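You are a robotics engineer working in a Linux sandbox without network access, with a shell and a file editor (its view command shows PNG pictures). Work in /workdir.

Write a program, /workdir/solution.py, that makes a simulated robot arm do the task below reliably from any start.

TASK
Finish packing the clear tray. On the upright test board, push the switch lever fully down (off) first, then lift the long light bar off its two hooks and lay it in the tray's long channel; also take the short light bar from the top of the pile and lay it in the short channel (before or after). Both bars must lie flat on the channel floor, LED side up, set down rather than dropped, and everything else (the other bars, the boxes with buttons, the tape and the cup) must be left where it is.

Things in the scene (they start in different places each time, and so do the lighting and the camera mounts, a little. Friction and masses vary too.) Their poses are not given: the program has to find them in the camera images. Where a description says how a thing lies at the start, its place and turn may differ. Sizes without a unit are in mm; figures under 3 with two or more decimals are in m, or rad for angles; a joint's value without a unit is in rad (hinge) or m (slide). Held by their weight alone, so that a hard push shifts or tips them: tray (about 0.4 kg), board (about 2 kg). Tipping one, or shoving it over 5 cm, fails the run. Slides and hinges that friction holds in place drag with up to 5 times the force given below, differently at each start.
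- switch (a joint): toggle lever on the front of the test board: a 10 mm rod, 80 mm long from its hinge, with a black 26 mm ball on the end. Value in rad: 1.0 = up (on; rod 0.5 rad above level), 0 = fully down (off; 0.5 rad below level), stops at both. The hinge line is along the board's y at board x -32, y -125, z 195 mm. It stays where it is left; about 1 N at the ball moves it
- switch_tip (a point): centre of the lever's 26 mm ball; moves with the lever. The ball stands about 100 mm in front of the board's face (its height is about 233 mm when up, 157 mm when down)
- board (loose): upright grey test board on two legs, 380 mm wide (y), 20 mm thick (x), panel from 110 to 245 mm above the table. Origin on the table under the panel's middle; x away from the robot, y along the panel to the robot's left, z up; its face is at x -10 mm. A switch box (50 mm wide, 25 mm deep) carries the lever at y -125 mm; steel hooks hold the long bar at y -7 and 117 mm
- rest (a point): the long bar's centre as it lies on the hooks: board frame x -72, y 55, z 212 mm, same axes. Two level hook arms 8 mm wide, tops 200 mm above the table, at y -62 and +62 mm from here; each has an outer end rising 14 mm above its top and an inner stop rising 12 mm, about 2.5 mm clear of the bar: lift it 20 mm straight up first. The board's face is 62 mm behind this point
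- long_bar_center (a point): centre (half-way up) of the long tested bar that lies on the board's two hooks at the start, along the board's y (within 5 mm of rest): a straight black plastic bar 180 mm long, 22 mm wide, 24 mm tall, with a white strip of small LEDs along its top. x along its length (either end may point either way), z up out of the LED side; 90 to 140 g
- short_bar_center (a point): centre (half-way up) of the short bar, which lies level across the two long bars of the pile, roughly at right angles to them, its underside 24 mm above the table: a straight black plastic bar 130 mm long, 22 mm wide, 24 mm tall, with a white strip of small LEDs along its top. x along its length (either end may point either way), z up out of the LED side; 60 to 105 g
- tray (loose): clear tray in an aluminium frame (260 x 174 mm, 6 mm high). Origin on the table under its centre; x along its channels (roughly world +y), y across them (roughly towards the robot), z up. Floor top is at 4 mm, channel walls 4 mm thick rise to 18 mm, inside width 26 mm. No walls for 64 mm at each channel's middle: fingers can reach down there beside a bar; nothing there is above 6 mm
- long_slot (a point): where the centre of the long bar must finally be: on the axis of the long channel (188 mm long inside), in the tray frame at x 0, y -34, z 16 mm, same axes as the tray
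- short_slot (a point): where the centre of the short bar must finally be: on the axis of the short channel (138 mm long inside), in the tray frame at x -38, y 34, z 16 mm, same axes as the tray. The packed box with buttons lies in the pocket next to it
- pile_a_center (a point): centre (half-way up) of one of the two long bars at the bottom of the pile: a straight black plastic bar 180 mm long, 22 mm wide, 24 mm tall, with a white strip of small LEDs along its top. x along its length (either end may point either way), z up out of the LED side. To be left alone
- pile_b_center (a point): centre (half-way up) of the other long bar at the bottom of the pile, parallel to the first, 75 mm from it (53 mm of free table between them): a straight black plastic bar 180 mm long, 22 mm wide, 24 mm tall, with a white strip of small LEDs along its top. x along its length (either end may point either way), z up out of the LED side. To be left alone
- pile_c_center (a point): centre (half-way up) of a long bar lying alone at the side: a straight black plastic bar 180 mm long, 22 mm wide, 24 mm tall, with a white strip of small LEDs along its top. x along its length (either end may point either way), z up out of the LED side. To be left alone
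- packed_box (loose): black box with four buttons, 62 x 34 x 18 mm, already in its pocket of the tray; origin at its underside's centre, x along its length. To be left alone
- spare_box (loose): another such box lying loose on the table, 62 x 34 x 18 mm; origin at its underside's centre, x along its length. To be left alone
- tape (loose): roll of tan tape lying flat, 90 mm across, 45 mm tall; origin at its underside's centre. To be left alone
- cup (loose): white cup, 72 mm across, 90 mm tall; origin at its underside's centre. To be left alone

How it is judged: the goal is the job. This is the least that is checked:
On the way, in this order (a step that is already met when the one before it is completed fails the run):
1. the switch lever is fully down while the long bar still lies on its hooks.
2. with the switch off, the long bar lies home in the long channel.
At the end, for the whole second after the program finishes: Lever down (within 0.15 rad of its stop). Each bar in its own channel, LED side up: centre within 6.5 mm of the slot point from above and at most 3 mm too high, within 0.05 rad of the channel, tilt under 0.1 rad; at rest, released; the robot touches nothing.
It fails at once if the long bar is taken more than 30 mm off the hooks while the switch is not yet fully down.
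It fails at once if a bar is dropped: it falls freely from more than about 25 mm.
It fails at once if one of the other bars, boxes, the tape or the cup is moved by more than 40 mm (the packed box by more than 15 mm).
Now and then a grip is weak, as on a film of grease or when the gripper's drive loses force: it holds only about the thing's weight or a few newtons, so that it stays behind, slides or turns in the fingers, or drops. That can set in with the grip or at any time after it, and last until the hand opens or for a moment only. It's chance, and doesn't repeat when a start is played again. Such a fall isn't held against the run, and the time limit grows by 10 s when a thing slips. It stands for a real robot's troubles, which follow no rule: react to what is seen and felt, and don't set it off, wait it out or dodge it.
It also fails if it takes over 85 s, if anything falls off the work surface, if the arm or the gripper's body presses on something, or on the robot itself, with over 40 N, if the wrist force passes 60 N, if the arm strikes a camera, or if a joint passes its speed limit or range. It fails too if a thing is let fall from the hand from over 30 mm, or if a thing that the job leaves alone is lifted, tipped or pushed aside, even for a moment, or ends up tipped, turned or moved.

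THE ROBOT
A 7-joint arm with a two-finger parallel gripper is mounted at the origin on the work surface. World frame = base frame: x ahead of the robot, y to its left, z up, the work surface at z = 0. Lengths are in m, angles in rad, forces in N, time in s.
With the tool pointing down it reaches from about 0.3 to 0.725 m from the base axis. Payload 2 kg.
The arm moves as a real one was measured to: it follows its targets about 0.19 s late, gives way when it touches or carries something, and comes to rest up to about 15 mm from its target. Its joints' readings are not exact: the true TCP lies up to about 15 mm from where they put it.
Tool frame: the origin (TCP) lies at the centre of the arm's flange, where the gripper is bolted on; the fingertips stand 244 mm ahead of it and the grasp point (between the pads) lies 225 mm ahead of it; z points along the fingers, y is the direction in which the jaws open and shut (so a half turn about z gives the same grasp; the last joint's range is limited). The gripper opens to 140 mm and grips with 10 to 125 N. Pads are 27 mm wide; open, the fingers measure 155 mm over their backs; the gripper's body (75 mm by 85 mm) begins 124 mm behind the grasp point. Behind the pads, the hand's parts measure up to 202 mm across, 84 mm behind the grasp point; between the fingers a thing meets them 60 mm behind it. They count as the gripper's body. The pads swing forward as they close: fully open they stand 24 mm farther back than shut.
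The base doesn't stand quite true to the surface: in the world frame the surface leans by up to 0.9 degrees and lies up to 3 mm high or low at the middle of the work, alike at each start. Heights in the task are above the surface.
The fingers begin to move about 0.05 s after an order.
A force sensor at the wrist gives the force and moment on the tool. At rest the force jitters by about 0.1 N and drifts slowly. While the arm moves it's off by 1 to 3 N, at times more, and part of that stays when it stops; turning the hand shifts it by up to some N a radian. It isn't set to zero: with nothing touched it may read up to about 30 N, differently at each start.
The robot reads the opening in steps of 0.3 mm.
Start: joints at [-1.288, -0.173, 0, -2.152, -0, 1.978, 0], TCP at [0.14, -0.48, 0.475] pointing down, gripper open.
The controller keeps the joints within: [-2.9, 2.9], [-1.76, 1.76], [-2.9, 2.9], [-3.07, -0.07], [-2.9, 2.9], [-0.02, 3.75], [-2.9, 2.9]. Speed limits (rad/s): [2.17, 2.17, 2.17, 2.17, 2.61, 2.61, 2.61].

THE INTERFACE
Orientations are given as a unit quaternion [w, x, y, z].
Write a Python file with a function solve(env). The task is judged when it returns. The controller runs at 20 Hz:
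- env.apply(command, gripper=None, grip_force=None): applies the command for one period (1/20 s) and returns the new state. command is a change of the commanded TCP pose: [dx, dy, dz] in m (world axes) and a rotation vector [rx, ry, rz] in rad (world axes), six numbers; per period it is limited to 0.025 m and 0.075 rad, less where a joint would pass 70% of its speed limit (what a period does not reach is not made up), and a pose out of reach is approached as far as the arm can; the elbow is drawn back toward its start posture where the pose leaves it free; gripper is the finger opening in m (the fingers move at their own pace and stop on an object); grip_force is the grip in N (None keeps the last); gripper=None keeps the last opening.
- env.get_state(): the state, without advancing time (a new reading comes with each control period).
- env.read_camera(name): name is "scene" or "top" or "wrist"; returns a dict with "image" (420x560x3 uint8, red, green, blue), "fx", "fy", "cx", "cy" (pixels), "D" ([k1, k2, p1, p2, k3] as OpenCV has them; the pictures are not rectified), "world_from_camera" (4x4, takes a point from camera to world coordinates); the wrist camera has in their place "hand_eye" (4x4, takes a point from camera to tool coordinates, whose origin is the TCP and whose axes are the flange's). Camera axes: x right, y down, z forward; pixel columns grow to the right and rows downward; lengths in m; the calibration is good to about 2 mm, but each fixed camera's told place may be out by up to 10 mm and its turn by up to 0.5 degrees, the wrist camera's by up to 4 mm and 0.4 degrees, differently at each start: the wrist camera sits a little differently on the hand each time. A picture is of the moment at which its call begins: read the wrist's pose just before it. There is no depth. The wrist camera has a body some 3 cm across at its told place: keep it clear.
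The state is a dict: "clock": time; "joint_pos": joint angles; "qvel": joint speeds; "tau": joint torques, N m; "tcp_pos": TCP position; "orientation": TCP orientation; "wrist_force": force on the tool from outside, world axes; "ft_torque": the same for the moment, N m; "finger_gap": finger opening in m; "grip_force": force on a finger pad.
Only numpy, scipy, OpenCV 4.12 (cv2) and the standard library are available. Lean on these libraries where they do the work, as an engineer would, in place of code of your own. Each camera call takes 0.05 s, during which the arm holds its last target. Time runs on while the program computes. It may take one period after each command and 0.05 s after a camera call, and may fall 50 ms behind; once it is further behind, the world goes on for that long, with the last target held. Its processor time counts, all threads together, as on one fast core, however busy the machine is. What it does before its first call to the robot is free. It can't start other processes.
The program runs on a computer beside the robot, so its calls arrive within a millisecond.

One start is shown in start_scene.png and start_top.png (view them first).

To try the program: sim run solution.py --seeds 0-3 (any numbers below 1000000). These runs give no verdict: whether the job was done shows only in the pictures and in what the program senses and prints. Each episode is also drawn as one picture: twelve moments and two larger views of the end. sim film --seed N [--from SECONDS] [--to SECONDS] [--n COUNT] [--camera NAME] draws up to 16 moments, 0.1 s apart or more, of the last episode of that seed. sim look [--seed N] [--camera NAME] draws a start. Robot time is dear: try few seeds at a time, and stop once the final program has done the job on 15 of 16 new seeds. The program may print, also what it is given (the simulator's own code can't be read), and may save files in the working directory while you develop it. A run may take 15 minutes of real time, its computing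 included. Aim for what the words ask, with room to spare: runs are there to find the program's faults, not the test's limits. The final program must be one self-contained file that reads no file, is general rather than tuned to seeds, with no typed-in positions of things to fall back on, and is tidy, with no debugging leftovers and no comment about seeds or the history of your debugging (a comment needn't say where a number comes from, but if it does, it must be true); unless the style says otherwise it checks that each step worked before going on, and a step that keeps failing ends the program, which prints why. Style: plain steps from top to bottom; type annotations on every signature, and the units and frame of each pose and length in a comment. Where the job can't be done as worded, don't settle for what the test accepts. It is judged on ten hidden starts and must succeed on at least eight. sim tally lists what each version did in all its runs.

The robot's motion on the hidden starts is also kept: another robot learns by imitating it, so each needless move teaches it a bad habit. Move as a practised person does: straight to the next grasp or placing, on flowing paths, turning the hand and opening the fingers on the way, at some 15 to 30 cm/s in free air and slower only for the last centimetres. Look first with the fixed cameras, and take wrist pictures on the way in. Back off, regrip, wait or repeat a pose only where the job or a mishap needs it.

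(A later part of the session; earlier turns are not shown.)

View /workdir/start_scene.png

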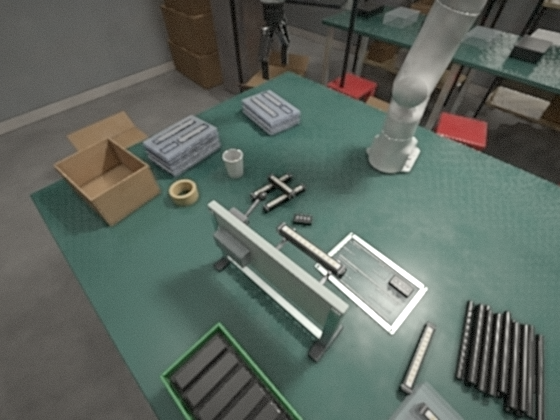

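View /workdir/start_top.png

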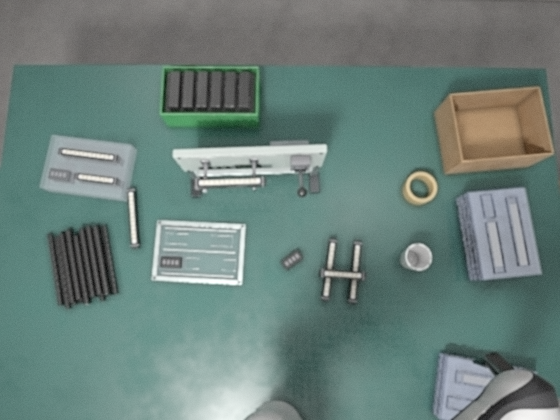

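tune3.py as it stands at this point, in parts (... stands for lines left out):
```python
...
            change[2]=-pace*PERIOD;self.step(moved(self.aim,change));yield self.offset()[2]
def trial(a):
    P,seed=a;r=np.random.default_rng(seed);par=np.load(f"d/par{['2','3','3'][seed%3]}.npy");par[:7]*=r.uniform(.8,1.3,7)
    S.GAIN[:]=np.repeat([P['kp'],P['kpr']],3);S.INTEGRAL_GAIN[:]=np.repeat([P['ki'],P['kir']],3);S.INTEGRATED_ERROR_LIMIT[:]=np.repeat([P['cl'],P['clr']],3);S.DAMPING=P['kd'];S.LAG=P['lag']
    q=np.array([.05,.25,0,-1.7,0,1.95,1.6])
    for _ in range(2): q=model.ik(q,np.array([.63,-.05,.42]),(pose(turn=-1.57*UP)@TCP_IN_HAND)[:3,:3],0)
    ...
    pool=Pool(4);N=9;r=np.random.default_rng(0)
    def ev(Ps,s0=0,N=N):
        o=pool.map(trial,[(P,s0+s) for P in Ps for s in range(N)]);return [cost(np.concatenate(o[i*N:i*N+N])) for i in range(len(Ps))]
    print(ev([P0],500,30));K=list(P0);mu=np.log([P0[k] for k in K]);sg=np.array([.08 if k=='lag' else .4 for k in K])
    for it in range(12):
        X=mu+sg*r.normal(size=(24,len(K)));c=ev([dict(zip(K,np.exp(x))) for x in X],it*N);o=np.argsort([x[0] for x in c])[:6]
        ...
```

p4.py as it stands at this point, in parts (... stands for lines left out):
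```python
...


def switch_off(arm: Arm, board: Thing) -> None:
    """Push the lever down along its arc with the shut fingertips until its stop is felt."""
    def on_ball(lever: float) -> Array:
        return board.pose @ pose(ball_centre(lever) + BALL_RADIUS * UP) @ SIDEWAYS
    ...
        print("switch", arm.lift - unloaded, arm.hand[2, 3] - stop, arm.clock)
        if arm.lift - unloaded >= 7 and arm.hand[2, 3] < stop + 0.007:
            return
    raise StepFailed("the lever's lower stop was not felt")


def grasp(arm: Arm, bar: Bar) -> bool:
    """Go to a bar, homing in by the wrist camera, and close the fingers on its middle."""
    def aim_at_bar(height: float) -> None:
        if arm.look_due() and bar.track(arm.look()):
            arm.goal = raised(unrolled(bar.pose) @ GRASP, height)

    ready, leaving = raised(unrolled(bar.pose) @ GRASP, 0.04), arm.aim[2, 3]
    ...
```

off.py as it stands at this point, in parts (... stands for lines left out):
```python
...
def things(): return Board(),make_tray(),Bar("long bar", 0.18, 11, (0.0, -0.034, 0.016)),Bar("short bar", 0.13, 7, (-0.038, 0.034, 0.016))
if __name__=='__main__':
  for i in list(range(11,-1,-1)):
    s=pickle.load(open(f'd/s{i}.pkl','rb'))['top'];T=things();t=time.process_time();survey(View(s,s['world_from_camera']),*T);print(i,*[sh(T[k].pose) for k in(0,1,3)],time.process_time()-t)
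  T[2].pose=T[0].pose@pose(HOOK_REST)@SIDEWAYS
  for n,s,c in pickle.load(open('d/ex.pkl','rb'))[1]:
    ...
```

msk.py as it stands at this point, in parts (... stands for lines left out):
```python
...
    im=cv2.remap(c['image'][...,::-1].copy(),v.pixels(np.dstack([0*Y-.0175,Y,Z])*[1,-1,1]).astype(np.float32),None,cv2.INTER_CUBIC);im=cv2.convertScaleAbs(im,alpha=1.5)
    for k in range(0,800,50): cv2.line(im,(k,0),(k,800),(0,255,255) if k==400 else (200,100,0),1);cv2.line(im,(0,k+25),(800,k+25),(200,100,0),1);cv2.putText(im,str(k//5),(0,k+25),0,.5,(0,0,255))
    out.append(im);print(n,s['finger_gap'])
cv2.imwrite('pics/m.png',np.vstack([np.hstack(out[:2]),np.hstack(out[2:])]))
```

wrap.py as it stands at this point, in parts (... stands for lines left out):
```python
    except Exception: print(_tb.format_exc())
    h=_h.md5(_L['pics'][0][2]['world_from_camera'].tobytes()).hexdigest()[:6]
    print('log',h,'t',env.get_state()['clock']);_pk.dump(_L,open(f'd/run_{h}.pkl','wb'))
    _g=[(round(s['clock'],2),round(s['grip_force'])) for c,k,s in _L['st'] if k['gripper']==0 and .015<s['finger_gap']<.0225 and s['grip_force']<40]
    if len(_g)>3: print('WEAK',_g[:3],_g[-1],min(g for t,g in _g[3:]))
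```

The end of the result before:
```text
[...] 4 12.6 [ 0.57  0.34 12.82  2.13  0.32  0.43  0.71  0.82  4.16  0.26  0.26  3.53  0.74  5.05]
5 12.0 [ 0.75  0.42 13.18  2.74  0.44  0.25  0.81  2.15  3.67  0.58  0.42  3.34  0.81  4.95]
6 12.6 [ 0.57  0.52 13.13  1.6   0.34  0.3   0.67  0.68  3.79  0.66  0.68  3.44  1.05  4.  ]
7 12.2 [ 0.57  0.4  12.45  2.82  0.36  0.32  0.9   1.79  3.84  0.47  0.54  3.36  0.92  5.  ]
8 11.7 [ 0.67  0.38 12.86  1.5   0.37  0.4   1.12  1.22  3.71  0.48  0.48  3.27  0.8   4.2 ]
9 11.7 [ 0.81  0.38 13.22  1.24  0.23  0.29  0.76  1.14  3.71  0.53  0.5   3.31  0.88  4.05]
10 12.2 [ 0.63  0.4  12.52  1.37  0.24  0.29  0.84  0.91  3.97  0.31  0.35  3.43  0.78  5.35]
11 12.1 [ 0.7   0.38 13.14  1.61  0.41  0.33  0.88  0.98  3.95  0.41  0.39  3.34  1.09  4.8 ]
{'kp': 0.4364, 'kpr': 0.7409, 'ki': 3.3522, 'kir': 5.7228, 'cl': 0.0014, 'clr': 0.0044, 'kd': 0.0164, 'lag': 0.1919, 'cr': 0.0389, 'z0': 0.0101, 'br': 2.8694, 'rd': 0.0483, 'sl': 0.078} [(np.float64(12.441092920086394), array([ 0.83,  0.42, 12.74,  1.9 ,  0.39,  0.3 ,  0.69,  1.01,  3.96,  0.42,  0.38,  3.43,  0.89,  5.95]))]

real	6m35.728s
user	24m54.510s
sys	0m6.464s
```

```bash
cd /workdir; python3 - <<'E'
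s=open('p3.py').read()
s=s.replace('''            rate = INTEGRAL_GAIN / (1 + (self.speed / CRUISE) ** 2)
''','''            stuck = abs(error - self.error) < STUCK_BELOW * PERIOD
            rate = INTEGRAL_GAIN * np.where(stuck, STUCK_BOOST, 1.0) / (1 + (self.speed / CRUISE) ** 2)
''').replace("DAMPING = 0.02","STUCK_BELOW = np.repeat([0.002, 0.0], 3)  # m/s, rad/s: an error that changes slower is held by friction\nSTUCK_BOOST = 3.0  # on the integral gain, to work free of it\nDAMPING = 0.02")
open('p3.py','w').write(s)
s=open('tune3.py').read()
s=s.replace("S.LAG=P['lag']","S.LAG=P['lag'];S.STUCK_BOOST=P['b'];S.STUCK_BELOW[:3]=P['sb']")
s=s[:s.index("    print(ev([P0],500")]+'''    P0.update(kp=.5,ki=3,cl=.0016,clr=.005,z0=.012,rd=.045,sl=.075)
    V=[(1,.002),(2,.002),(3,.002),(4,.002),(2,.004),(3,.004),(4,.001),(6,.001)]
    for v,c in zip(V,ev([dict(P0,b=b,sb=sb) for b,sb in V],500,45)): print(v,*c)
'''
open('tune4.py','w').write(s)
E
sh mk.sh; OMP_NUM_THREADS=1 python3 tune4.py
```

```text
(1, 0.002) 12.390481269416668 [ 0.68  0.41 12.86  1.77  0.29  0.3   0.57  1.02  4.    0.4   0.34  3.47  0.99  6.1 ]
(2, 0.002) 12.224015677795272 [ 0.58  0.42 12.8   2.12  0.28  0.32  0.59  1.16  3.87  0.43  0.37  3.46  1.04  4.7 ]
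(3, 0.002) 12.44336838974004 [ 0.56  0.48 12.73  2.15  0.32  0.32  0.61  1.25  3.84  0.49  0.44  3.46  1.2   4.7 ]
(4, 0.002) 12.685398049304714 [ 0.68  0.51 12.51  2.12  0.45  0.33  0.58  1.35  3.84  0.56  0.49  3.47  1.29  4.75]
(2, 0.004) 12.431727418551244 [ 0.53  0.47 12.8   2.23  0.29  0.34  0.59  1.12  3.86  0.44  0.43  3.45  1.45  4.75]
(3, 0.004) 12.90582728949541 [ 0.62  0.57 12.84  2.13  0.38  0.38  0.61  1.26  3.84  0.52  0.5   3.46  1.5   4.75]
(4, 0.001) 12.297180201795436 [ 0.58  0.43 12.88  2.21  0.29  0.32  0.6   1.07  3.86  0.48  0.43  3.45  1.06  4.7 ]
(6, 0.001) 12.768910824412474 [ 0.67  0.5  12.71  2.34  0.38  0.43  0.59  1.49  3.86  0.56  0.54  3.46  1.29  4.75]
```

```bash
cd /workdir; cat > cal2.py <<'E'
from off import *
np.set_printoptions(precision=2,suppress=True,linewidth=220)
B,Tr,Lb,Sb=things()
for h in('a00f04','5b344a'):
  L=pickle.load(open(f'd/run_{h}.pkl','rb'))
  for j,cam,o,g,T,q,r in L['fits']:
    st=L['pics'][j][1]
    if r[-1]==2 and q>.7 and len(o)==len(Tr.details) and (st['finger_gap']>.03 or st['clock']>19):
      for b in (Lb,Sb) if st['finger_gap']>.03 and st['clock']>20 else (Lb,):
        v=View(L['pics'][j][2],cam)
        T2,q2=fit(v,b.outline,T@b.slot,(.01,.01,1e-5,1e-4,1e-4,.05),(6,3,2))
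        u=np.arange(-.09,.09,.0001);P=np.stack([u,0*u,0*u+.012],1)[None]+np.linspace(-1,1,7)[:,None,None]*[0,.0015,0]
        gr=gaussian_filter1d(v.sample(v.pixels(place(T2,P)),BLUE).mean(0),5,order=1)
        s=b.length/2-.014;n=11 if b is Lb else 7;out=[]
        for c in np.linspace(-s,s,n+2):
            m=abs(u-c)<.005;a,d=u[m][gr[m].argmax()],u[m][gr[m].argmin()];out.append(((a if c==-s else d if c==s else (a+d)/2)-c)*1e3)
        print(round(st['clock'],2),b.name,np.array(out))
E
python3 cal2.py
```

```text
15.1 long bar [ 0.1   0.63  0.37  0.15  0.23 -0.03  0.1   0.03 -0.33 -0.3  -0.22 -0.58 -0.5 ]
15.39 long bar [ 0.    0.13  0.12 -0.1  -0.27 -0.38 -0.45 -0.62 -0.63 -0.95 -1.17 -0.68  0.6 ]
20.84 long bar [-5.   -4.97 -4.93 -5.   -4.97 -4.93 -5.   -4.97  4.22  0.15  0.13 -0.03  0.  ]
21.14 long bar [-5.   -4.97 -4.93  0.3   0.68  0.62  0.35  0.18  0.22  0.15  0.18 -0.08  0.  ]
21.44 long bar [ 0.1   0.33  0.12  0.15 -0.02 -0.18 -0.2  -0.17 -0.28 -0.45 -0.67 -0.63 -0.6 ]
21.74 long bar [ 0.1   0.43  0.17  0.15  0.03 -0.08 -0.05 -0.12 -0.23 -0.25 -0.62 -0.43 -0.6 ]
22.04 long bar [ 0.1   0.43  0.27  0.15  0.18  0.07 -0.1  -0.07 -0.03 -0.2  -0.22 -0.23 -0.2 ]
22.34 long bar [ 0.    0.28  0.17  0.15  0.18 -0.03  0.   -0.12 -0.18 -0.25 -0.22 -0.38 -1.2 ]
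22.64 long bar [ 0.    0.13  0.12  0.15 -0.07 -0.08 -0.1  -0.27 -0.23 -0.2  -0.37 -0.23 -4.3 ]
22.94 long bar [ 0.    0.18  0.12 -0.05 -0.07 -0.13 -0.25 -0.17 -0.38 -0.3  -0.42 -0.38 -5.  ]
23.24 long bar [ 0.    0.18  0.07  0.05 -0.12 -0.08 -0.1  -0.22 -0.33 -0.3  -0.52 -0.68 -5.  ]
23.54 long bar [ 0.    0.08  0.07  0.05 -0.02 -0.18 -0.2  -0.17 -0.43 -0.3  -0.52 -1.53 -0.3 ]
23.84 long bar [ 0.    0.23  0.12  0.05 -0.02 -0.08 -0.1  -0.22 -0.28 -0.4  -0.17  1.32 -5.  ]
23.84 short bar [ 0.    0.15 -0.1  -0.35 -0.75 -1.   -1.05 -1.35 -1.5 ]
```

```bash
cd /workdir; python3 - <<'E'
s=open('p1.py').read()
s=s.rstrip()+'''


def levelled(frame: Array) -> Array:
    """The level pose with the same position and heading."""
    return pose(frame[:3, 3], heading(frame) * UP)


def ground_distance(a: Array, b: Array) -> float:
    """Distance (m) between two poses, seen from above."""
    return float(np.linalg.norm(a[:2, 3] - b[:2, 3]))


def prism(section: Sequence[tuple[float, float]], length: float) -> Array:
    """Corners (m) of a body with a cross-section in y and z, centred on x = 0."""
    return np.array([(end * length / 2, y, z) for y, z in section for end in (1, -1)])


'''
open('p1.py','w').write(s)

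s=open('p2.py').read()
a=s.index('def prism');b=s.index('def fit(');s=s[:a]+s[b:]
s=s.replace('''    def hide(self, corners: Array) -> None:
        """Disregard what lies behind a convex body, given by its corners (m)."""
        hull = cv2.convexHull(self.pixels(corners).round().astype(np.int32))
        cv2.fillConvexPoly(self.clear, hull, 0)
        cv2.polylines(self.clear, [hull], True, 0, 5)
''','''    def cover(self, corners: Array) -> Array:
        """Mask of the pixels on and just around a convex body, given by its corners (m)."""
        mask = np.zeros_like(self.clear)
        hull = cv2.convexHull(self.pixels(corners).round().astype(np.int32))
        return cv2.polylines(cv2.fillConvexPoly(mask, hull, 1), [hull], True, 1, 5) > 0

    def hide(self, corners: Array) -> None:
        """Disregard what lies behind a convex body, given by its corners (m)."""
        self.clear[self.cover(corners)] = 0

    def darkness(self, near: Array) -> Array:
        """Picture in which a bar near a pose is one bright band, whichever side it shows."""
        width = int(0.018 * self.shot["fx"] / np.linalg.norm(near[:3, 3] - self.camera[:3, 3])) | 1
        green = np.where(self.clear, self.channels[GREEN], np.median(self.channels[GREEN][self.clear > 0]))
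        return -cv2.morphologyEx(cv2.blur(green, (2, 2)), cv2.MORPH_OPEN, np.ones((width, width), np.uint8))

    def showing(self, image: Array) -> "View":
        """The same camera's view of a grey picture."""
        return View({**self.shot, "image": np.dstack([image] * 3)}, self.camera)
''').replace("cv2.blur(green, (2, 2))","cv2.GaussianBlur(green, (0, 0), 0.6)")
s=s[:s.index('@dataclass')]+'''@dataclass(eq=False)
class Thing:
    """Something with a known look, and where it was last seen."""

    layers: list[Layer]  # to search for
    outline: Array  # the main edges, own frame
    details: Array  # the main and the fine edges, own frame
    spread: Vector  # m and rad along and about its own axes, of a pose to be refined
    least_visible: float  # share of the details that a picture should show
    least_share: float = 0.7  # of the visible details that must lie on edges
    channel: int = BLUE
    pose: Optional[Array] = None
    seen: bool = False  # by the wrist camera, since it last moved

    def match(self, view: View, guess: Array) -> Optional[Array]:
        """The pose near a guess at which the thing shows in a picture, if it does."""
        rough, _ = fit(view, self.outline, guess, self.spread, (12, 6, 4), self.channel)
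        fine, share = fit(view, self.details, rough, self.spread, (3, 2), self.channel, self.least_visible)
        return fine if share > self.least_share else None

    def track(self, view: View, reach: float = 0.04) -> bool:
        """Update the pose from a wrist picture, looking within reach (m); tell whether it was recognised."""
        found = self.match(view, unrolled(self.pose)) if self.seen else None
        if found is None:
            found = self.match(view, search(view, self.layers, self.pose, reach, np.linspace(-0.16, 0.16, 9))[0])
        if found is not None:
            self.pose, self.seen = found, True
        return found is not None


BAR_HEIGHT, BAR_WIDTH = 0.024, 0.022  # m
STRIP_WIDTH, LED_SIZE = 0.0106, 0.005  # m


class Bar(Thing):
    """A light bar; origin at its centre, x along it, z out of the LED side."""

    def __init__(self, name: str, length: float, strip: float, leds: int, slot: Vector) -> None:
        """The lengths of the bar and of its white strip are in m, its slot in m in the tray frame."""
        self.name, self.strip = name, strip
        self.slot = pose(slot, np.pi * UP)  # tray frame; its x points to the robot's right
        self.held = pose()  # hand frame, while it is carried
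        self.led_side = 0  # 0 with the LEDs up, else the side (+y or -y of its pose) to be turned up
        top = BAR_HEIGHT / 2
        self.corners = prism([(y, z) for y in (top, -top) for z in (top, -top)], length)  # m, own frame
        self.body = [(0.0, stripe(0, 0, length, BAR_HEIGHT))]  # as View.darkness shows it
        outline = rectangle((0, 0, top), strip, STRIP_WIDTH, 0.003)
        lights = [rectangle((x, 0, top), LED_SIZE, LED_SIZE, 0.003, bright=False)
                  for x in np.linspace(-strip / 2, strip / 2, leds + 2)[1:-1]]
        super().__init__([(top, stripe(0, 0, strip, STRIP_WIDTH))], outline, np.vstack([outline, *lights]),
                         spread=(0.01, 0.01, 0.01, 1e-4, 0.1, 0.05), least_visible=0.68)

    def match(self, view: View, guess: Array) -> Optional[Array]:
        """As for any thing, but the strip must end where it should, and a slight slope is left as guessed."""
        found = super().match(view, guess)
        if found is None:
            return None
        probes = [[(end * (self.strip / 2 + step), 0, BAR_HEIGHT / 2) for end in (1, -1)] for step in (-0.003, 0.003)]
        pixels = view.pixels(place(found, probes))
        inside, beyond = view.sample(pixels, GREEN)
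        ends = (beyond < 0.75 * inside)[view.shows(pixels[1])]
        if not (ends.any() and ends.all()):
            return None
        if abs(found[2, 0] - guess[2, 0]) > 0.06:
            return found
        guess = moved(guess, np.r_[found[:3, 3] - guess[:3, 3], (heading(found) - heading(guess)) * UP])
        return fit(view, self.details, guess, (0.01, 0.01, 0.01, 1e-4, 1e-4, 0.05), (3, 2))[0]

    def track_held(self, view: View, hand: Array) -> bool:
        """Update how the bar sits in the hand, where it may have slid or swung; tell whether it was recognised."""
        slips = [pose((0, 0, drop), (0, swing, 0)) for swing in (0, 0.2, -0.2, 0.4, -0.4) for drop in (0, -0.012)]
        for slip in slips:
            found = self.match(view, hand @ self.held @ slip)
            if found is not None and abs(place(np.linalg.inv(hand), found[:3, 3])[1]) < 0.004:
                self.held = unrolled(np.linalg.inv(hand) @ found)
                return True
        return False


class Tray(Thing):
    """The tray, known by its frame and by the bright tops of its channel walls."""

    def __init__(self) -> None:
        frame = [patch for side in (1, -1) for patch in
                 stripe(0, side * 0.081, 0.26, 0.012) + stripe(side * 0.124, 0, 0.012, 0.174)]
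        outline = np.vstack([rectangle((0, 0, 0.006), 0.26, 0.174, 0.007),
                             rectangle((0, 0, 0.006), 0.236, 0.1506, 0.007, bright=False)])
        walls = [rectangle((x + end * (0.016 + half / 2), y + side * 0.015, 0.018), half - 0.032, 0.002, 0.01)
                 for x, y, half in ((0, -0.034, 0.098), (-0.038, 0.034, 0.073)) for end in (1, -1) for side in (1, -1)]
        super().__init__([(0.006, frame)], outline, np.vstack([outline, *walls]),
                         spread=(0.01, 0.01, 0.01, 0.01, 0.01, 0.03), least_visible=0.4, least_share=0.6)

    def holds(self, bar: Bar) -> bool:
        """Whether a bar was seen to lie LED side up on the floor of its channel."""
        error = difference(np.linalg.inv(levelled(self.pose @ bar.slot)) @ bar.pose, pose())
        return bar.seen and bool((abs(error[[0, 1, 2, 4, 5]]) < (0.006, 0.004, 0.004, 0.065, 0.04)).all())


BALL_RADIUS = 0.013  # m
HOOK_REST = np.array([-0.072, 0.055, 0.212])  # m, board frame
SIDEWAYS = pose(turn=-np.pi / 2 * UP)  # board frame: the turn of the hung bar, and of the hand at the board


def ball_centre(lever: float) -> Array:
    """Centre of the lever's ball (m, board frame) at a switch value (rad, 1 up, 0 down)."""
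    return np.array([-0.032 - 0.08 * np.cos(lever - 0.5), -0.125, 0.195 + 0.08 * np.sin(lever - 0.5)])


class Board(Thing):
    """The test board, known by the switch end of its panel's top and by the raised ball."""

    def __init__(self) -> None:
        ball = ball_centre(1.0)
        self.panel = np.vstack([edge((0.01, -0.19, 0.245), (0.01, -0.07, 0.245), (-1, 0, 0), 0.006),
                                edge((-0.01, -0.19, 0.245), (0.01, -0.19, 0.245), (0, 1, 0), 0.003)])
        layers = [(0.245, [(0.002, 0, 0.016, 0.38, 1), (0.018, 0, 0.016, 0.38, -1),
                           (0, -0.182, 0.02, 0.016, 3), (0, -0.198, 0.02, 0.016, -3)]),
                  (ball[2], stripe(ball[0], ball[1], 0.022, 0.022, -1))]
        super().__init__(layers, self.panel, self.panel, spread=(0.01, 0.01, 0.01, 1e-4, 1e-4, 0.03),
                         least_visible=1.0, least_share=0.6, channel=GREEN)

    def match(self, view: View, guess: Array) -> Optional[Array]:
        """As for any thing, with the ball's rim as it shows from this camera, less the side of the rod."""
        ball = ball_centre(1.0)
        facing, _ = Rotation.align_vectors(place(np.linalg.inv(guess), view.camera[:3, 3]) - ball, UP)
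        rim = facing.apply([(np.cos(a), np.sin(a), 0) for a in np.linspace(0.6, 2 * np.pi - 0.6, 32)])
        circle = np.c_[ball + BALL_RADIUS * rim, np.cross(facing.apply(UP), rim), rim]
        self.outline = self.details = np.vstack([self.panel, circle])
        return super().match(view, guess)

    def overhangs(self, frame: Array) -> bool:
        """Whether the hooks, the lever or the panel could be in the way of an upright hand at a pose."""
        x, y, z = place(np.linalg.inv(self.pose), frame[:3, 3])
        return bool(x > -0.17 and abs(y) < 0.27 and z < 0.15)


WORK_AREA, WORK_REACH = pose((0.55, 0.0, 0.0)), 0.4  # m: centre and half side of the table the arm reaches


class Scene:
    """The things of the job, found roughly in a picture from the top camera."""

    def __init__(self, top: View) -> None:
        self.top = top
        self.board, self.tray = Board(), Tray()
        self.long_bar = Bar("long bar", 0.18, 0.1513, 11, (0.0, -0.034, 0.016))
        self.short_bar = Bar("short bar", 0.13, 0.1003, 7, (-0.038, 0.034, 0.016))

        strip, turns = self.long_bar.strip, np.arange(-0.5, 0.5, 0.035)
        hung_bar = (HOOK_REST[2] + BAR_HEIGHT / 2, stripe(*HOOK_REST[:2], STRIP_WIDTH, strip))
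        self.board.pose = self.locate("board", [*self.board.layers, hung_bar], WORK_AREA, WORK_REACH, turns)
        self.tray.pose = self.locate("tray", self.tray.layers, WORK_AREA @ SIDEWAYS.T, WORK_REACH, turns)
        pair = stripe(0, 0.0375, strip, STRIP_WIDTH) + stripe(0, -0.0375, strip, STRIP_WIDTH)
        pile = self.locate("pile", [(BAR_HEIGHT, pair)], WORK_AREA, WORK_REACH, np.arange(-0.9, 0.9, 0.06))
        on_pile = raised(pile @ SIDEWAYS, 1.5 * BAR_HEIGHT)
        self.short_bar.pose = self.locate("short bar", self.short_bar.layers, on_pile, 0.06, turns)
        self.long_bar.pose = self.board.pose @ pose(HOOK_REST) @ SIDEWAYS
        self.at_start = {thing: thing.pose for thing in (self.tray, self.long_bar, self.short_bar)}

    def locate(self, name: str, layers: list[Layer], around: Array, reach: float, turns: Vector) -> Array:
        """Pose of something that the top picture must show within reach (m) and turns (rad) of a pose."""
        found, contrast = search(self.top, layers, around, reach, turns)
        if contrast < 20:
            raise StepFailed(f"the top camera does not show the {name}")
        return found

    def drift(self) -> Array:
        """The shift, as a pose, from where the top camera puts things to where the wrist camera does."""
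        return pose(self.tray.pose[:3, 3] - self.at_start[self.tray][:3, 3])

    def find_fallen(self, bar: Bar, top: View) -> Array:
        """Rough pose of a bar from what has changed in the top picture; its first place if nothing has."""
        darker = top.darkness(WORK_AREA) - self.top.darkness(WORK_AREA)
        darker[top.cover(place(self.at_start[self.long_bar], 1.3 * self.long_bar.corners))] = 0
        if bar is self.short_bar:
            packed = np.linalg.inv(self.drift()) @ self.long_bar.pose
            darker[top.cover(place(packed, self.long_bar.corners))] = 0
        found, contrast = search(top.showing(darker), bar.body, raised(WORK_AREA, BAR_HEIGHT / 2), WORK_REACH,
                                 np.arange(0, np.pi, 0.06))
        print("fallen", contrast, found[:3, 3] * 1e3, heading(found))
        if contrast < 10:
            found = self.at_start[bar]
        # Of its two ends, x is to point to the one that keeps the last joint well within its range.
        if np.cos(heading(found) - np.arctan2(found[1, 3], found[0, 3]) + 1.2) < 0:
            found = found @ pose(turn=np.pi * UP)
        return self.drift() @ found

    def free_spot(self, side: int) -> Array:
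        """Pose for a bar on bare table, with room for the hand to lie down towards its side (+1, -1: y)."""
        edges = cv2.dilate(cv2.Canny(self.top.shot["image"], 60, 150), np.ones((7, 7), np.uint8))
        clutter = self.top.showing(np.where(self.top.clear, edges, 100))
        zones = [(0.11, -0.05, 0.05, 10.0), (0.05, 0.05, 0.2, 5.0), (0.1, 0.2, 0.42, 1.0)]  # m: +-x, y, y; weight

        def crowding(spot: Array) -> float:
            total = 0.0
            for half, near, far, weight in zones:
                x, y = np.meshgrid(np.linspace(-half, half, 20), side * np.linspace(near, far, 20))
                total += weight * clutter.sample(clutter.pixels(place(spot, np.dstack([x, y, 0 * x]))), GREEN).mean()
            return total

        spots = [pose(turn=bearing * UP) @ pose((radius, 0, BAR_HEIGHT / 2))
                 for bearing in np.arange(-0.6, 1.0, 0.1) for radius in (0.31, 0.34, 0.38, 0.42)]
        return self.drift() @ min(spots, key=crowding)


'''
open('p2.py','w').write(s)

s=open('p3.py').read()
s=s.replace("[0.55, 0.7]","[0.5, 0.7]").replace("[2.5, 5.5]","[3.0, 5.5]").replace("[0.002, 0.006]","[0.0016, 0.005]").replace("[0.002, 0.0]","[0.001, 0.0]").replace("TURN_RADIUS = 0.25","TURN_RADIUS = 0.3")
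s=s.replace("GRIP_FORCE = 50.0  # N","GRIP_FORCE = 50.0  # N\nCOLLISION_FORCE = 30.0  # N at the wrist, more than any step of the job calls for")
s=s.replace('''        self.aim = self.hand  # where''','''        self.home, self.first_force = self.hand, self.force
        self.aim = self.hand  # where''')
s=s.replace('''        self.lift = state["wrist_force"][2]  # N, upward force on the tool, not zeroed
''','''        self.force = state["wrist_force"]  # N on the tool, world axes, not zeroed

    def holding(self) -> bool:
        """Whether the fingers are closed on something as thick as a bar."""
        return self.opening == 0 and BAR_WIDTH - 0.006 < self.gap < BAR_HEIGHT + 0.008
''')
s=s.replace('''        self.past_aims.append((self.clock, aim))
''','''        self.past_aims.append((self.clock, aim))
        if np.linalg.norm(self.force - self.first_force) > COLLISION_FORCE:
            raise StepFailed("the hand has run into something")
''')
s=s.replace("height - gate - 0.015","height - gate - 0.012").replace("CREEP, CRUISE) if height > 0 else CREEP / 3","CREEP, 0.1) if height > 0 else CREEP / 2")
s=s.replace('''    def offset(''','''    def move(self, corners: Sequence[Array], goal: Array, slow: float = CREEP) -> None:
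        """Travel to a pose by the given corners (m) without looking, arriving at the speed slow (m/s)."""
        for _ in self.travel(corners, goal, slow=slow):
            pass

    def offset(''')
s=s.replace('''    def set_fingers(''','''    def back_off(self, height: float) -> None:
        """Take the weight off what the hand has touched, and rise a height (m) above it."""
        self.move([], raised(self.aim, self.hand[2, 3] - self.aim[2, 3] + height))

    def set_fingers(''')
s=s.replace('''def gripper_parts''','''def top_view(env: Any) -> View:
    """Take a picture with the top camera."""
    shot = env.read_camera("top")
    return View(shot, shot["world_from_camera"])


def above(frame: Array, height: float) -> Array:
    """The point (m) over a pose at a height (m) in the world, following its lean up to a moderate one."""
    lean = frame[:2, 2] / max(frame[2, 2], np.linalg.norm(frame[:2, 2]) / 0.4)
    return np.r_[frame[:2, 3] + lean * (height - frame[2, 3]), height]


def arch(start: Array, goal: Array, rise: float, fall: float) -> list[Array]:
    """Corners (m) of a path that leaves and arrives along the fingers, at least rise and fall (m) high there."""
    height = max(start[2, 3] + rise, goal[2, 3] + fall)
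    return [above(start, start[2, 3] + rise / 3), above(start, height),
            above(goal, height), above(goal, goal[2, 3] + fall / 2)]


def gripper_parts''',1)
open('p3.py','w').write(s)
E
cat > p4.py <<'E'
# ---------------------------------------------------------------- the job

ATTEMPTS = 3  # at the switch, and at entering a channel
GRASP_ATTEMPTS = 6  # for each bar, with those that turn a fallen bar over
GRASP_OPENING, NARROW_OPENING = 0.058, 0.042  # m
GRASP_DEPTH = 0.006  # m, of the fingertips below a bar's centre
READY = 0.045  # m over a grasp or a slot, where the final descent begins
TOUCH_FORCE, STOP_FORCE = 3.5, 7.0  # N: of a light touch; of more than the lever's drag
LEAN_FROM_BOARD = 0.35  # rad, of a hand that reaches under the hooks
ROLL = 1.15  # rad, by which a bar is tipped so that it comes to lie on its next side


def switch_off(arm: Arm, board: Board) -> None:
    """Push the lever down along its arc with the shut fingertips until its stop is felt."""
    def on_ball(lever: float) -> Array:
        return board.pose @ pose(ball_centre(lever) + BALL_RADIUS * UP) @ SIDEWAYS

    arm.opening = 0.0
    for attempt in range(ATTEMPTS):
        top = on_ball(1.0)
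        corners = [above(top, top[2, 3] + height) for height in (0.1, 0.04, 0.0)]
        corners += [on_ball(lever)[:3, 3] for lever in (0.75, 0.5, 0.3)]
        if attempt:  # start again from beside the ball, where the fingers do not hide it
            arm.move([above(arm.aim, top[2, 3] + 0.08)], raised(top @ pose((0.05, 0.05, 0)), 0.1))
        unloaded = arm.force[2]
        for left in arm.travel(corners, on_ball(0.1), slow_for=0.08, slow=0.09, turn_within=(0.0, 0.7)):
            if 0.11 < left < 0.3 and arm.look_due(0.2) and board.track(arm.look()):
                arm.goal = on_ball(0.1)
            if left > 0.08:
                unloaded += 0.3 * (arm.force[2] - unloaded)
            if (left < 0.11 and not board.seen) or arm.force[2] - unloaded > 1.7 * STOP_FORCE:
                break
        if not board.seen:
            continue
        stop = on_ball(0.0)[2, 3]
        while arm.force[2] - unloaded < STOP_FORCE and arm.aim[2, 3] > stop - 0.025:
            arm.step(raised(arm.aim, -0.03 * PERIOD), touching=True)
        print("switch", arm.force[2] - unloaded, arm.hand[2, 3] - stop, arm.clock)
        if arm.force[2] - unloaded >= STOP_FORCE and arm.hand[2, 3] < stop + 0.009:
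            return
    raise StepFailed("the lever's lower stop was not felt" if board.seen else "the switch was not recognised")


def grasp(arm: Arm, board: Board, bar: Bar) -> None:
    """Go to a bar, homing in by the wrist camera, and close the fingers on its middle.

    A bar that does not show its LEDs is placed less exactly, so the table beside it is felt for first.
    """
    lean = LEAN_FROM_BOARD if board.overhangs(bar.pose) else 0.0
    depth = BAR_HEIGHT / 2 + 0.008 if bar.led_side else GRASP_DEPTH

    def grip_pose() -> Array:
        return moved(raised(unrolled(bar.pose), -depth), np.r_[0, 0, 0, -lean * board.pose[:3, 1]])

    def look_at_bar() -> None:
        if arm.look_due(0.25):
            view = arm.look()
            if bar.led_side:
                dark = view.showing(view.darkness(bar.pose))
                bar.pose, _ = search(dark, bar.body, bar.pose, 0.01, np.linspace(-0.06, 0.06, 7))
            else:
                bar.track(view, 0.02 if bar.seen else 0.04)

    ready_height, leaving = READY + depth - GRASP_DEPTH, arm.aim[2, 3]
    ready = raised(grip_pose(), ready_height)
    if leaving > ready[2, 3] and ground_distance(arm.aim, ready) < 0.25:
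        corners = [above(ready, leaving)]
    else:
        corners = arch(arm.aim, ready, 0.055, 0.045)
    for left in arm.travel(corners, ready, slow=0.075):
        if len(corners) == 1 or arm.hand[2, 3] > leaving + 0.025:
            arm.opening = NARROW_OPENING if lean else GRASP_OPENING
        if left < 0.13:
            look_at_bar()
            arm.goal = raised(grip_pose(), ready_height)
        if left < 0.008:
            break

    arm.goal, unloaded, touched = grip_pose(), arm.force[2], False
    for height in arm.descend(depth + 0.014, (0.005, 0.003, 0.03)):
        if height > depth + 0.02:
            unloaded += 0.3 * (arm.force[2] - unloaded)
            look_at_bar()
            arm.goal = grip_pose()
        elif not (bar.seen or bar.led_side):
            return
        touched = arm.force[2] - unloaded > TOUCH_FORCE + 1
        if touched or arm.aim[2, 3] < arm.goal[2, 3] + 0.002:
            break
    if touched:
        arm.back_off(0.01 if bar.led_side and not lean else 0.003)
    elif bar.led_side:
        arm.move([], raised(arm.goal, depth))
    arm.set_fingers(0.0)
    print("grasp", touched, arm.offset() * 1e3, arm.gap, arm.clock)
    bar.held = np.linalg.inv(arm.hand) @ bar.pose
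    bar.held = pose(bar.held[:3, 3] * (1, 0, 1), (0, -np.arcsin(bar.held[2, 0]), 0))


def lay_in(arm: Arm, tray: Tray, bar: Bar) -> bool:
    """Carry the held bar to its channel and release it on the floor; tell whether it got that far."""
    misses = 0

    def seated() -> Array:
        return unrolled(levelled(tray.pose @ bar.slot) @ np.linalg.inv(bar.held))

    def placeable() -> bool:
        along, _, up = bar.held[:3, 3]
        return abs(along) < 0.016 and up < BAR_HEIGHT / 2 and abs(bar.held[2, 0]) < 0.5

    def carried_well(near: bool) -> bool:
        nonlocal misses
        if arm.holding() and arm.look_due(0.3 if near else 0.45):
            view = arm.look()
            misses = 0 if bar.track_held(view, arm.hand) else misses + 1
            if misses: print("unseen", arm.clock)
            if near:
                view.hide(place(arm.hand @ bar.held, bar.corners))
                if not tray.track(view): print("no tray", arm.clock)
        return arm.holding() and misses < 3 and placeable()

    if bar.track_held(arm.look(), arm.hand):
        bar.led_side = 0
    if bar.led_side or not placeable():
        return False
    ready = raised(seated(), READY)
    for left in arm.travel(arch(arm.aim, ready, 0.055, 0.035), ready, slow=0.075):
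        if not carried_well(left < 0.17):
            return False
        if left < 0.17:
            arm.goal = raised(seated(), READY)
        if left < 0.008:
            break

    for _ in range(ATTEMPTS):
        arm.goal, unloaded = seated(), arm.force[2]
        t=arm.clock;pr=False
        for height in arm.descend(0.018, (0.002, 0.001, 0.006)):
            if height > 0.02:
                unloaded += 0.3 * (arm.force[2] - unloaded)
            elif not tray.seen:
                raise StepFailed("the wrist camera does not show the tray")
            if arm.force[2] - unloaded > TOUCH_FORCE or height < -0.003:
                break
            if not carried_well(True):
                return False
            arm.goal = seated()
            if height<.015 and not pr: pr=True;print("enter", arm.offset() * 1e3, arm.clock-t)
        print("down", arm.force[2] - unloaded, arm.offset() * 1e3, arm.clock, bar.held[:3,3]*1e3, bar.held[2,0])
        if arm.offset()[2] < 0.005:
            arm.set_fingers(NARROW_OPENING)
            return True
        arm.move([], raised(arm.goal, 0.03))  # it has come down on a wall
    return False


def set_aside(arm: Arm, scene: Scene, bar: Bar) -> None:
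    """Put a badly held bar down on bare table, tipping it over if its LEDs are not up."""
    away = -bar.led_side or 1  # the side that the hand lies down to
    spot = scene.free_spot(away)
    print("aside", bar.led_side, spot[:3, 3] * 1e3, arm.clock)
    down = spot @ pose(turn=(bar.led_side * ROLL, 0, 0))
    ready = raised(down, 0.04 if bar.led_side else 0.1)
    for _ in arm.travel(arch(arm.aim, ready, 0.1, 0.05), ready, slow=0.075, turn_within=(0.2, 0.85)):
        if not arm.holding():
            return
    arm.goal, unloaded = down, arm.force[2]
    arm.grip = LIGHT_GRIP_FORCE  # lets a bar that hangs askew swing flat
    for height in arm.descend(0.03, (0.01, 0.01, 0.05)):
        if arm.force[2] - unloaded > STOP_FORCE or height < -0.02:
            break
    print("aside down", arm.offset() * 1e3, arm.force[2] - unloaded)
    arm.back_off(0.004 if bar.led_side else 0.0)
    arm.set_fingers(0.034 if bar.led_side else GRASP_OPENING)
    arm.grip = GRIP_FORCE
    if bar.led_side:
        arm.move([], moved(arm.aim, np.r_[0.04 * away * spot[:3, 1] + 0.002 * UP, 0, 0, 0]), slow=0.06)
    bar.pose = spot
    inspect(arm, scene.board, bar)


def inspect(arm: Arm, board: Board, bar: Bar) -> None:
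    """Look at a roughly known bar from above and aside, to place it and to learn where its LEDs are."""
    bar.pose, bar.seen = levelled(bar.pose), False
    height = 0.27 if board.overhangs(bar.pose) else 0.12  # m, of the fingertips over the bar
    side = 1 if place(np.linalg.inv(bar.pose), arm.aim[:3, 3] * (0.5, 1, 1))[1] > 0 else -1
    lookout = bar.pose @ pose((0.04, side * 0.36 * (height + 0.22), height))
    arm.opening = GRASP_OPENING
    top = max(arm.aim[2, 3], lookout[2, 3])
    arm.move([above(arm.aim, top), above(lookout, top)], lookout, slow=0.08)
    view = arm.look()
    if bar.track(view, 0.025):
        bar.led_side = 0
        return
    bar.pose, contrast = search(view.showing(view.darkness(bar.pose)), bar.body, bar.pose, 0.03,
                                np.linspace(-0.3, 0.3, 21))
    if contrast < 8:
        raise StepFailed(f"the {bar.name} cannot be found again")
    red, green, blue = (channel[view.cover(place(bar.pose, bar.corners))] for channel in view.channels)
    yellow = np.count_nonzero(np.minimum(red, green) > 1.15 * blue + 8)
    print("inspect", contrast, yellow, side, bar.pose[:3, 3] * 1e3, arm.clock)
    bar.led_side = side if yellow > 8 else -side


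def find_again(arm: Arm, scene: Scene, bar: Bar) -> None:
    """Find a bar that is not in the hand: where it was just now if it is still there, else anywhere."""
    arm.opening, bar.seen = NARROW_OPENING if arm.gap > 0.03 else GRASP_OPENING, False
    for likely in (bar.pose, scene.tray.pose @ bar.slot):
        if ground_distance(arm.hand, likely) < 0.07 and not bar.led_side and not scene.board.overhangs(likely):
            bar.pose = levelled(likely)
            lookout = raised(bar.pose, 0.065)
            arm.move([above(arm.aim, max(arm.aim[2, 3], lookout[2, 3]))], lookout, slow=0.08)
            arm.set_fingers(GRASP_OPENING)
            if bar.track(arm.look(), 0.03):
                return
            break
    arm.move(arch(arm.aim, arm.home, 0.02, 0.04)[1:3], arm.home, slow=0.1)
    bar.pose = scene.find_fallen(bar, top_view(arm.env))
    inspect(arm, scene.board, bar)


def pack(arm: Arm, scene: Scene, bar: Bar) -> None:
    """Bring a bar into its channel, picking it up again whenever it slips."""
    tray = scene.tray
    for _ in range(GRASP_ATTEMPTS):
        grasp(arm, scene.board, bar)
        if arm.holding() and lay_in(arm, tray, bar):
            view = arm.look()
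            tray.track(view)
            bar.pose, bar.seen = levelled(tray.pose @ bar.slot), True
            placed = bar.track(view, 0.01)
            print("placed", placed, difference(np.linalg.inv(levelled(tray.pose@bar.slot))@bar.pose, pose()) * 1e3)
            if placed and tray.holds(bar):
                return
        if arm.holding():
            print(f"the {bar.name} sits badly in the hand: setting it aside")
            set_aside(arm, scene, bar)
        if arm.opening == 0 or not (bar.seen or bar.led_side) or ground_distance(arm.hand, bar.pose) < 0.03:
            print(f"the {bar.name} is neither in the hand nor in its channel: looking for it", arm.clock)
            find_again(arm, scene, bar)
            tray.track(arm.look())
            if tray.holds(bar):
                return
    raise StepFailed(f"the {bar.name} could not be laid in its channel")


def solve(env: Any) -> None:
    """Do the job; print why, if it cannot be finished."""
    cv2.setNumThreads(1)
    try:
        scene = Scene(top_view(env))
        arm = Arm(env)
        switch_off(arm, scene.board)
        scene.long_bar.pose = scene.board.pose @ pose(HOOK_REST) @ SIDEWAYS
        pack(arm, scene, scene.long_bar)
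        scene.short_bar.pose = scene.drift() @ scene.short_bar.pose
        pack(arm, scene, scene.short_bar)
        arm.move([], raised(arm.aim, 0.06), slow=0.06)
    except StepFailed as reason:
        print(f"stopped: {reason}")
E
python3 - <<'E'
s=open('p3.py').read()
s=s.replace("LOOK_INTERVAL = 0.3  # s, between wrist pictures\n","").replace("GRIP_FORCE = 50.0  # N","GRIP_FORCE, LIGHT_GRIP_FORCE = 50.0, 15.0  # N")
s=s.replace('''look_due(self) -> bool:
        """Whether it is time for another picture on the way."""
        return self.clock - self.looked_at > LOOK_INTERVAL - PERIOD / 2''','''look_due(self, interval: float) -> bool:
        """Whether an interval (s) has passed since the last wrist picture."""
        return self.clock - self.looked_at > interval - PERIOD / 2''')
s=s.replace("grip_force=GRIP_FORCE","grip_force=self.grip").replace("        self.opening = self.gap  # m, ordered\n","        self.opening, self.grip = self.gap, GRIP_FORCE  # m and N, as ordered\n")
open('p3.py','w').write(s)
s=open('p4.py').read()
s=s.replace('''def set_aside(arm: Arm, scene: Scene, bar: Bar) -> None:
    """Put a badly held bar down on bare table, tipping it over if its LEDs are not up."""''','''def set_aside(arm: Arm, scene: Scene, bar: Bar) -> bool:
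    """Put a badly held bar on bare table, tipping it over if its LEDs are not up; False if it slips first."""''').replace('''        if not arm.holding():
            return
''','''        if not arm.holding():
            return False
''').replace('''    bar.pose = spot
    inspect(arm, scene.board, bar)
''','''    bar.pose = spot
    return True
''')
a=s.index('        if arm.holding():\n            print(f"the {bar.name} sits');b=s.index('    raise StepFailed(f"the {bar.name} could not')
s=s[:a]+'''        print(f"the {bar.name} is not in its channel: trying again", arm.clock)
        if arm.holding() and set_aside(arm, scene, bar):
            inspect(arm, scene.board, bar)
        else:
            find_again(arm, scene, bar)
            if tray.holds(bar):
                return
'''+s[b:]
open('p4.py','w').write(s)
E
sed -i 's/^def things.*/def things():\n    s=pickle.load(open("d\/s0.pkl","rb"))["top"];S=Scene(View(s,s["world_from_camera"]));return S.board,S.tray,S.long_bar,S.short_bar/; /^if __name__/,$d' off.py
sed -i "s/and .015<s\['finger_gap'\]<.0225 and s\['grip_force'\]<40\]/and .015<s['finger_gap']<.0225 and s['grip_force']<40 and k['grip_force']>40 and s['clock']>3]/; s/len(_g)>3: print('WEAK',_g\[:3\],_g\[-1\],min(g for t,g in _g\[3:\]))/len(_g)>2: print('WEAK',_g[:8],_g[-1])/" wrap.py
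sh mk.sh; cat > t1.py <<'E'
from off import *
import model
ims=[]
for i in range(12):
    s=pickle.load(open(f'd/s{i}.pkl','rb'))['top'];S=Scene(View(s,s['world_from_camera']));im=s['image'][...,::-1].copy()
    for side in(1,-1):
        t=time.process_time();sp=S.free_spot(side);t=time.process_time()-t
        for a,b in(((-.09,0,0),(.09,0,0)),((0,0,0),(0,side*.4,0))): cv2.line(im,*[tuple(p) for p in S.top.pixels(place(sp,[a,b])).astype(int).tolist()],(0,0,255) if side>0 else (255,0,0),2)
        q=np.array([0,-.3,0,-2.5,0,2.2,0.]);m=9
        for u in np.linspace(0,1,40):
            T=raised(sp,.1*(1-u))@pose(turn=(-side*ROLL*u,0,0))@TCP_IN_HAND;q=model.ik(q,T[:3,3],T[:3,:3],.038)
        for k in range(60): q=model.ik(q,T[:3,3],T[:3,:3],.038)
        if i<4: print(side,sp[:2,3],q,model.frames(q)[0][[3,4,6],:3,3].ravel(),round(t,2))
    ims.append(im)
cv2.imwrite('pics/m.png',np.vstack([np.hstack(ims[i:i+3]) for i in (0,3)]))
E
python3 t1.py;  sim run dev.py --seeds 2-5 | grep -v drawn
```

View /workdir/pics/m.png

```text
1 [0.293 0.301] [ 1.299  0.616  0.139 -2.094 -0.895  1.664  1.26 ] [0.056 0.243 0.544 0.069 0.481 0.232 0.063 0.525 0.155] 0.03
-1 [ 0.308 -0.031] [-0.688  0.481 -0.179 -2.366  0.788  1.723 -1.404] [ 0.159 -0.15   0.576  0.265 -0.313  0.235  0.276 -0.35   0.155] 0.03
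1 [0.237 0.2  ] [ 1.209  0.49   0.256 -2.363 -0.813  1.699  1.424] [0.058 0.212 0.574 0.044 0.409 0.235 0.031 0.445 0.155] 0.03
-1 [ 0.304 -0.062] [-0.776  0.482 -0.191 -2.366  0.792  1.72  -1.407] [ 0.145 -0.164  0.575  0.233 -0.338  0.235  0.24  -0.376  0.155] 0.03
1 [ 0.31 -0.  ] [ 0.6    0.479  0.168 -2.367 -0.784  1.727  1.401] [0.172 0.134 0.576 0.295 0.285 0.235 0.31  0.32  0.155] 0.03
-1 [ 0.31 -0.  ] [-0.6    0.479 -0.168 -2.367  0.784  1.727 -1.401] [ 0.172 -0.134  0.576  0.295 -0.285  0.235  0.31  -0.32   0.155] 0.02
1 [0.237 0.2  ] [ 1.209  0.49   0.256 -2.363 -0.813  1.699  1.424] [0.058 0.212 0.574 0.044 0.409 0.235 0.031 0.445 0.155] 0.02
-1 [ 0.308 -0.031] [-0.688  0.481 -0.179 -2.366  0.788  1.723 -1.404] [ 0.159 -0.15   0.576  0.265 -0.313  0.235  0.276 -0.35   0.155] 0.02
seed 2: ran (24.27 s, 0.23 s of it while the program computed)
  peaks (forces smoothed over 0.04 s; joint_speed as a share of its limit): {'wrist_N': 10.23, 'joint_speed': 0.36}
  printed:
    switch 7.5334397410710565 -0.004197845540554801 5.175
    grasp False [ 2.2 -0.1  3.6 -4.2] 0.019275999999999998 8.675
    enter [ 0.1 -0.2 14.2 -1. ] 1.5
    down 4.537492167398074 [-0.   0.5  1.5 -1.1] 12.725 [-2.8 -0.4  3.7] -0.0062745903467727225
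    placed True [ 0.1  1.2 -0.8 -0.   0.  -0.3]
    grasp False [-2.1  1.5  3.3  2.4] 0.019275999999999998 17.325
    enter [ 0.5 -0.2 15.  -0.5] 1.3500000000000014
    down 6.159939988763341 [ 0.   1.  -1.   0.5] 21.975 [ 2.1 -0.4  0.4] 0.007291105728585543
    placed True [-0.1  1.2 -0.6  0.  -0.   1.5]
    log fb9d56 t 22.975
seed 3: ran (24.92 s, 0.23 s of it while the program computed)
  peaks (forces smoothed over 0.04 s; joint_speed as a share of its limit): {'wrist_N': 11.21, 'joint_speed': 0.39}
  printed:
    switch 7.13561665935825 -0.0005845497119374155 5.075
    grasp False [ 2.2 -0.3  3.8 -5.5] 0.019275999999999998 8.575
    enter [ 0.5  0.1 14.  -0.9] 2.0999999999999996
    down 11.698485697080281 [ 0.4  1.7 -3.1  3.1] 13.975 [-1.7 -0.1  6.4] -0.010164349390658944
    placed True [0.4 1.7 0.4 0.  0.  2.8]
    grasp False [-0.   1.4  2.5 -0. ] 0.019275999999999998 18.475
    enter [ 0.3 -0.2 14.6  0.5] 1.2000000000000028
    down 4.585985115678785 [ 0.5  0.5  1.8 -0.2] 22.625 [-0.6 -0.   4.1] 0.0003544963321282024
    placed True [ 1.   0.9  0.5  0.  -0.  -2.3]
    log 902816 t 23.625
    WEAK [(8.78, 24), (8.82, 17), (8.88, 17), (8.93, 17), (8.97, 17), (9.03, 17), (9.12, 17), (9.18, 17)] (13.97, 23)
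seed 4: ran (24.25 s, 0.3 s of it while the program computed)
  peaks (forces smoothed over 0.04 s; joint_speed as a share of its limit): {'wrist_N': 11.15, 'joint_speed': 0.41}
  printed:
    switch 7.755604216318945 -0.0047118598390162025 5.375
    grasp False [ 0.4  0.4  2.5 -7.5] 0.019592 8.925
    enter [ 0.4  0.1 12.4 -1. ] 1.700000000000001
    down 4.021361017083817 [ 0.7  0.8 -1.2 -2. ] 13.125 [-1.1 -0.5  4.9] -0.00306376433517769
    placed True [ 0.6  1.2 -1.6  0.   0.  -0.1]
    grasp False [-0.   1.1  2.2  0.8] 0.019275999999999998 17.725
    enter [ 0.1 -0.5 14.6 -5.4] 1.1500000000000021
    down 6.011085582403312 [ 0.1  0.7  1.9 -1.4] 21.875 [ 1.3 -0.4  1.8] 0.06677734206155984
    placed True [-0.8  0.2 -0.   0.  -0.  -2.7]
    log fc7266 t 22.875
seed 5: ran (24.22 s, 0.23 s of it while the program computed)
  peaks (forces smoothed over 0.04 s; joint_speed as a share of its limit): {'wrist_N': 10.91, 'joint_speed': 0.4}
  printed:
    switch 8.05707540355865 -0.0044762689815456835 5.275
    grasp False [ 2.2  0.3  3.6 -5.2] 0.019592 8.825
    enter [ 0.2 -0.1 13.6 -1.4] 1.5
    down 4.82529909120673 [0.2 1.1 0.1 3.2] 12.925 [-2.8 -0.4  4.2] -0.008282273742170611
    placed True [ 0.   1.3  0.1  0.  -0.   5.6]
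    grasp False [-1.3  1.7  2.4 -0.6] 0.019275999999999998 17.475
    enter [-0.3  0.  14.6  0.9] 1.3000000000000007
    down 5.229093907873802 [ 0.5  1.   1.1 -0.9] 21.925 [ 0.4 -0.2  4.6] 0.005007287606295423
    placed True [ 1.   0.7 -1.5  0.  -0.  -2.3]
    log c95884 t 22.925
4 run
```

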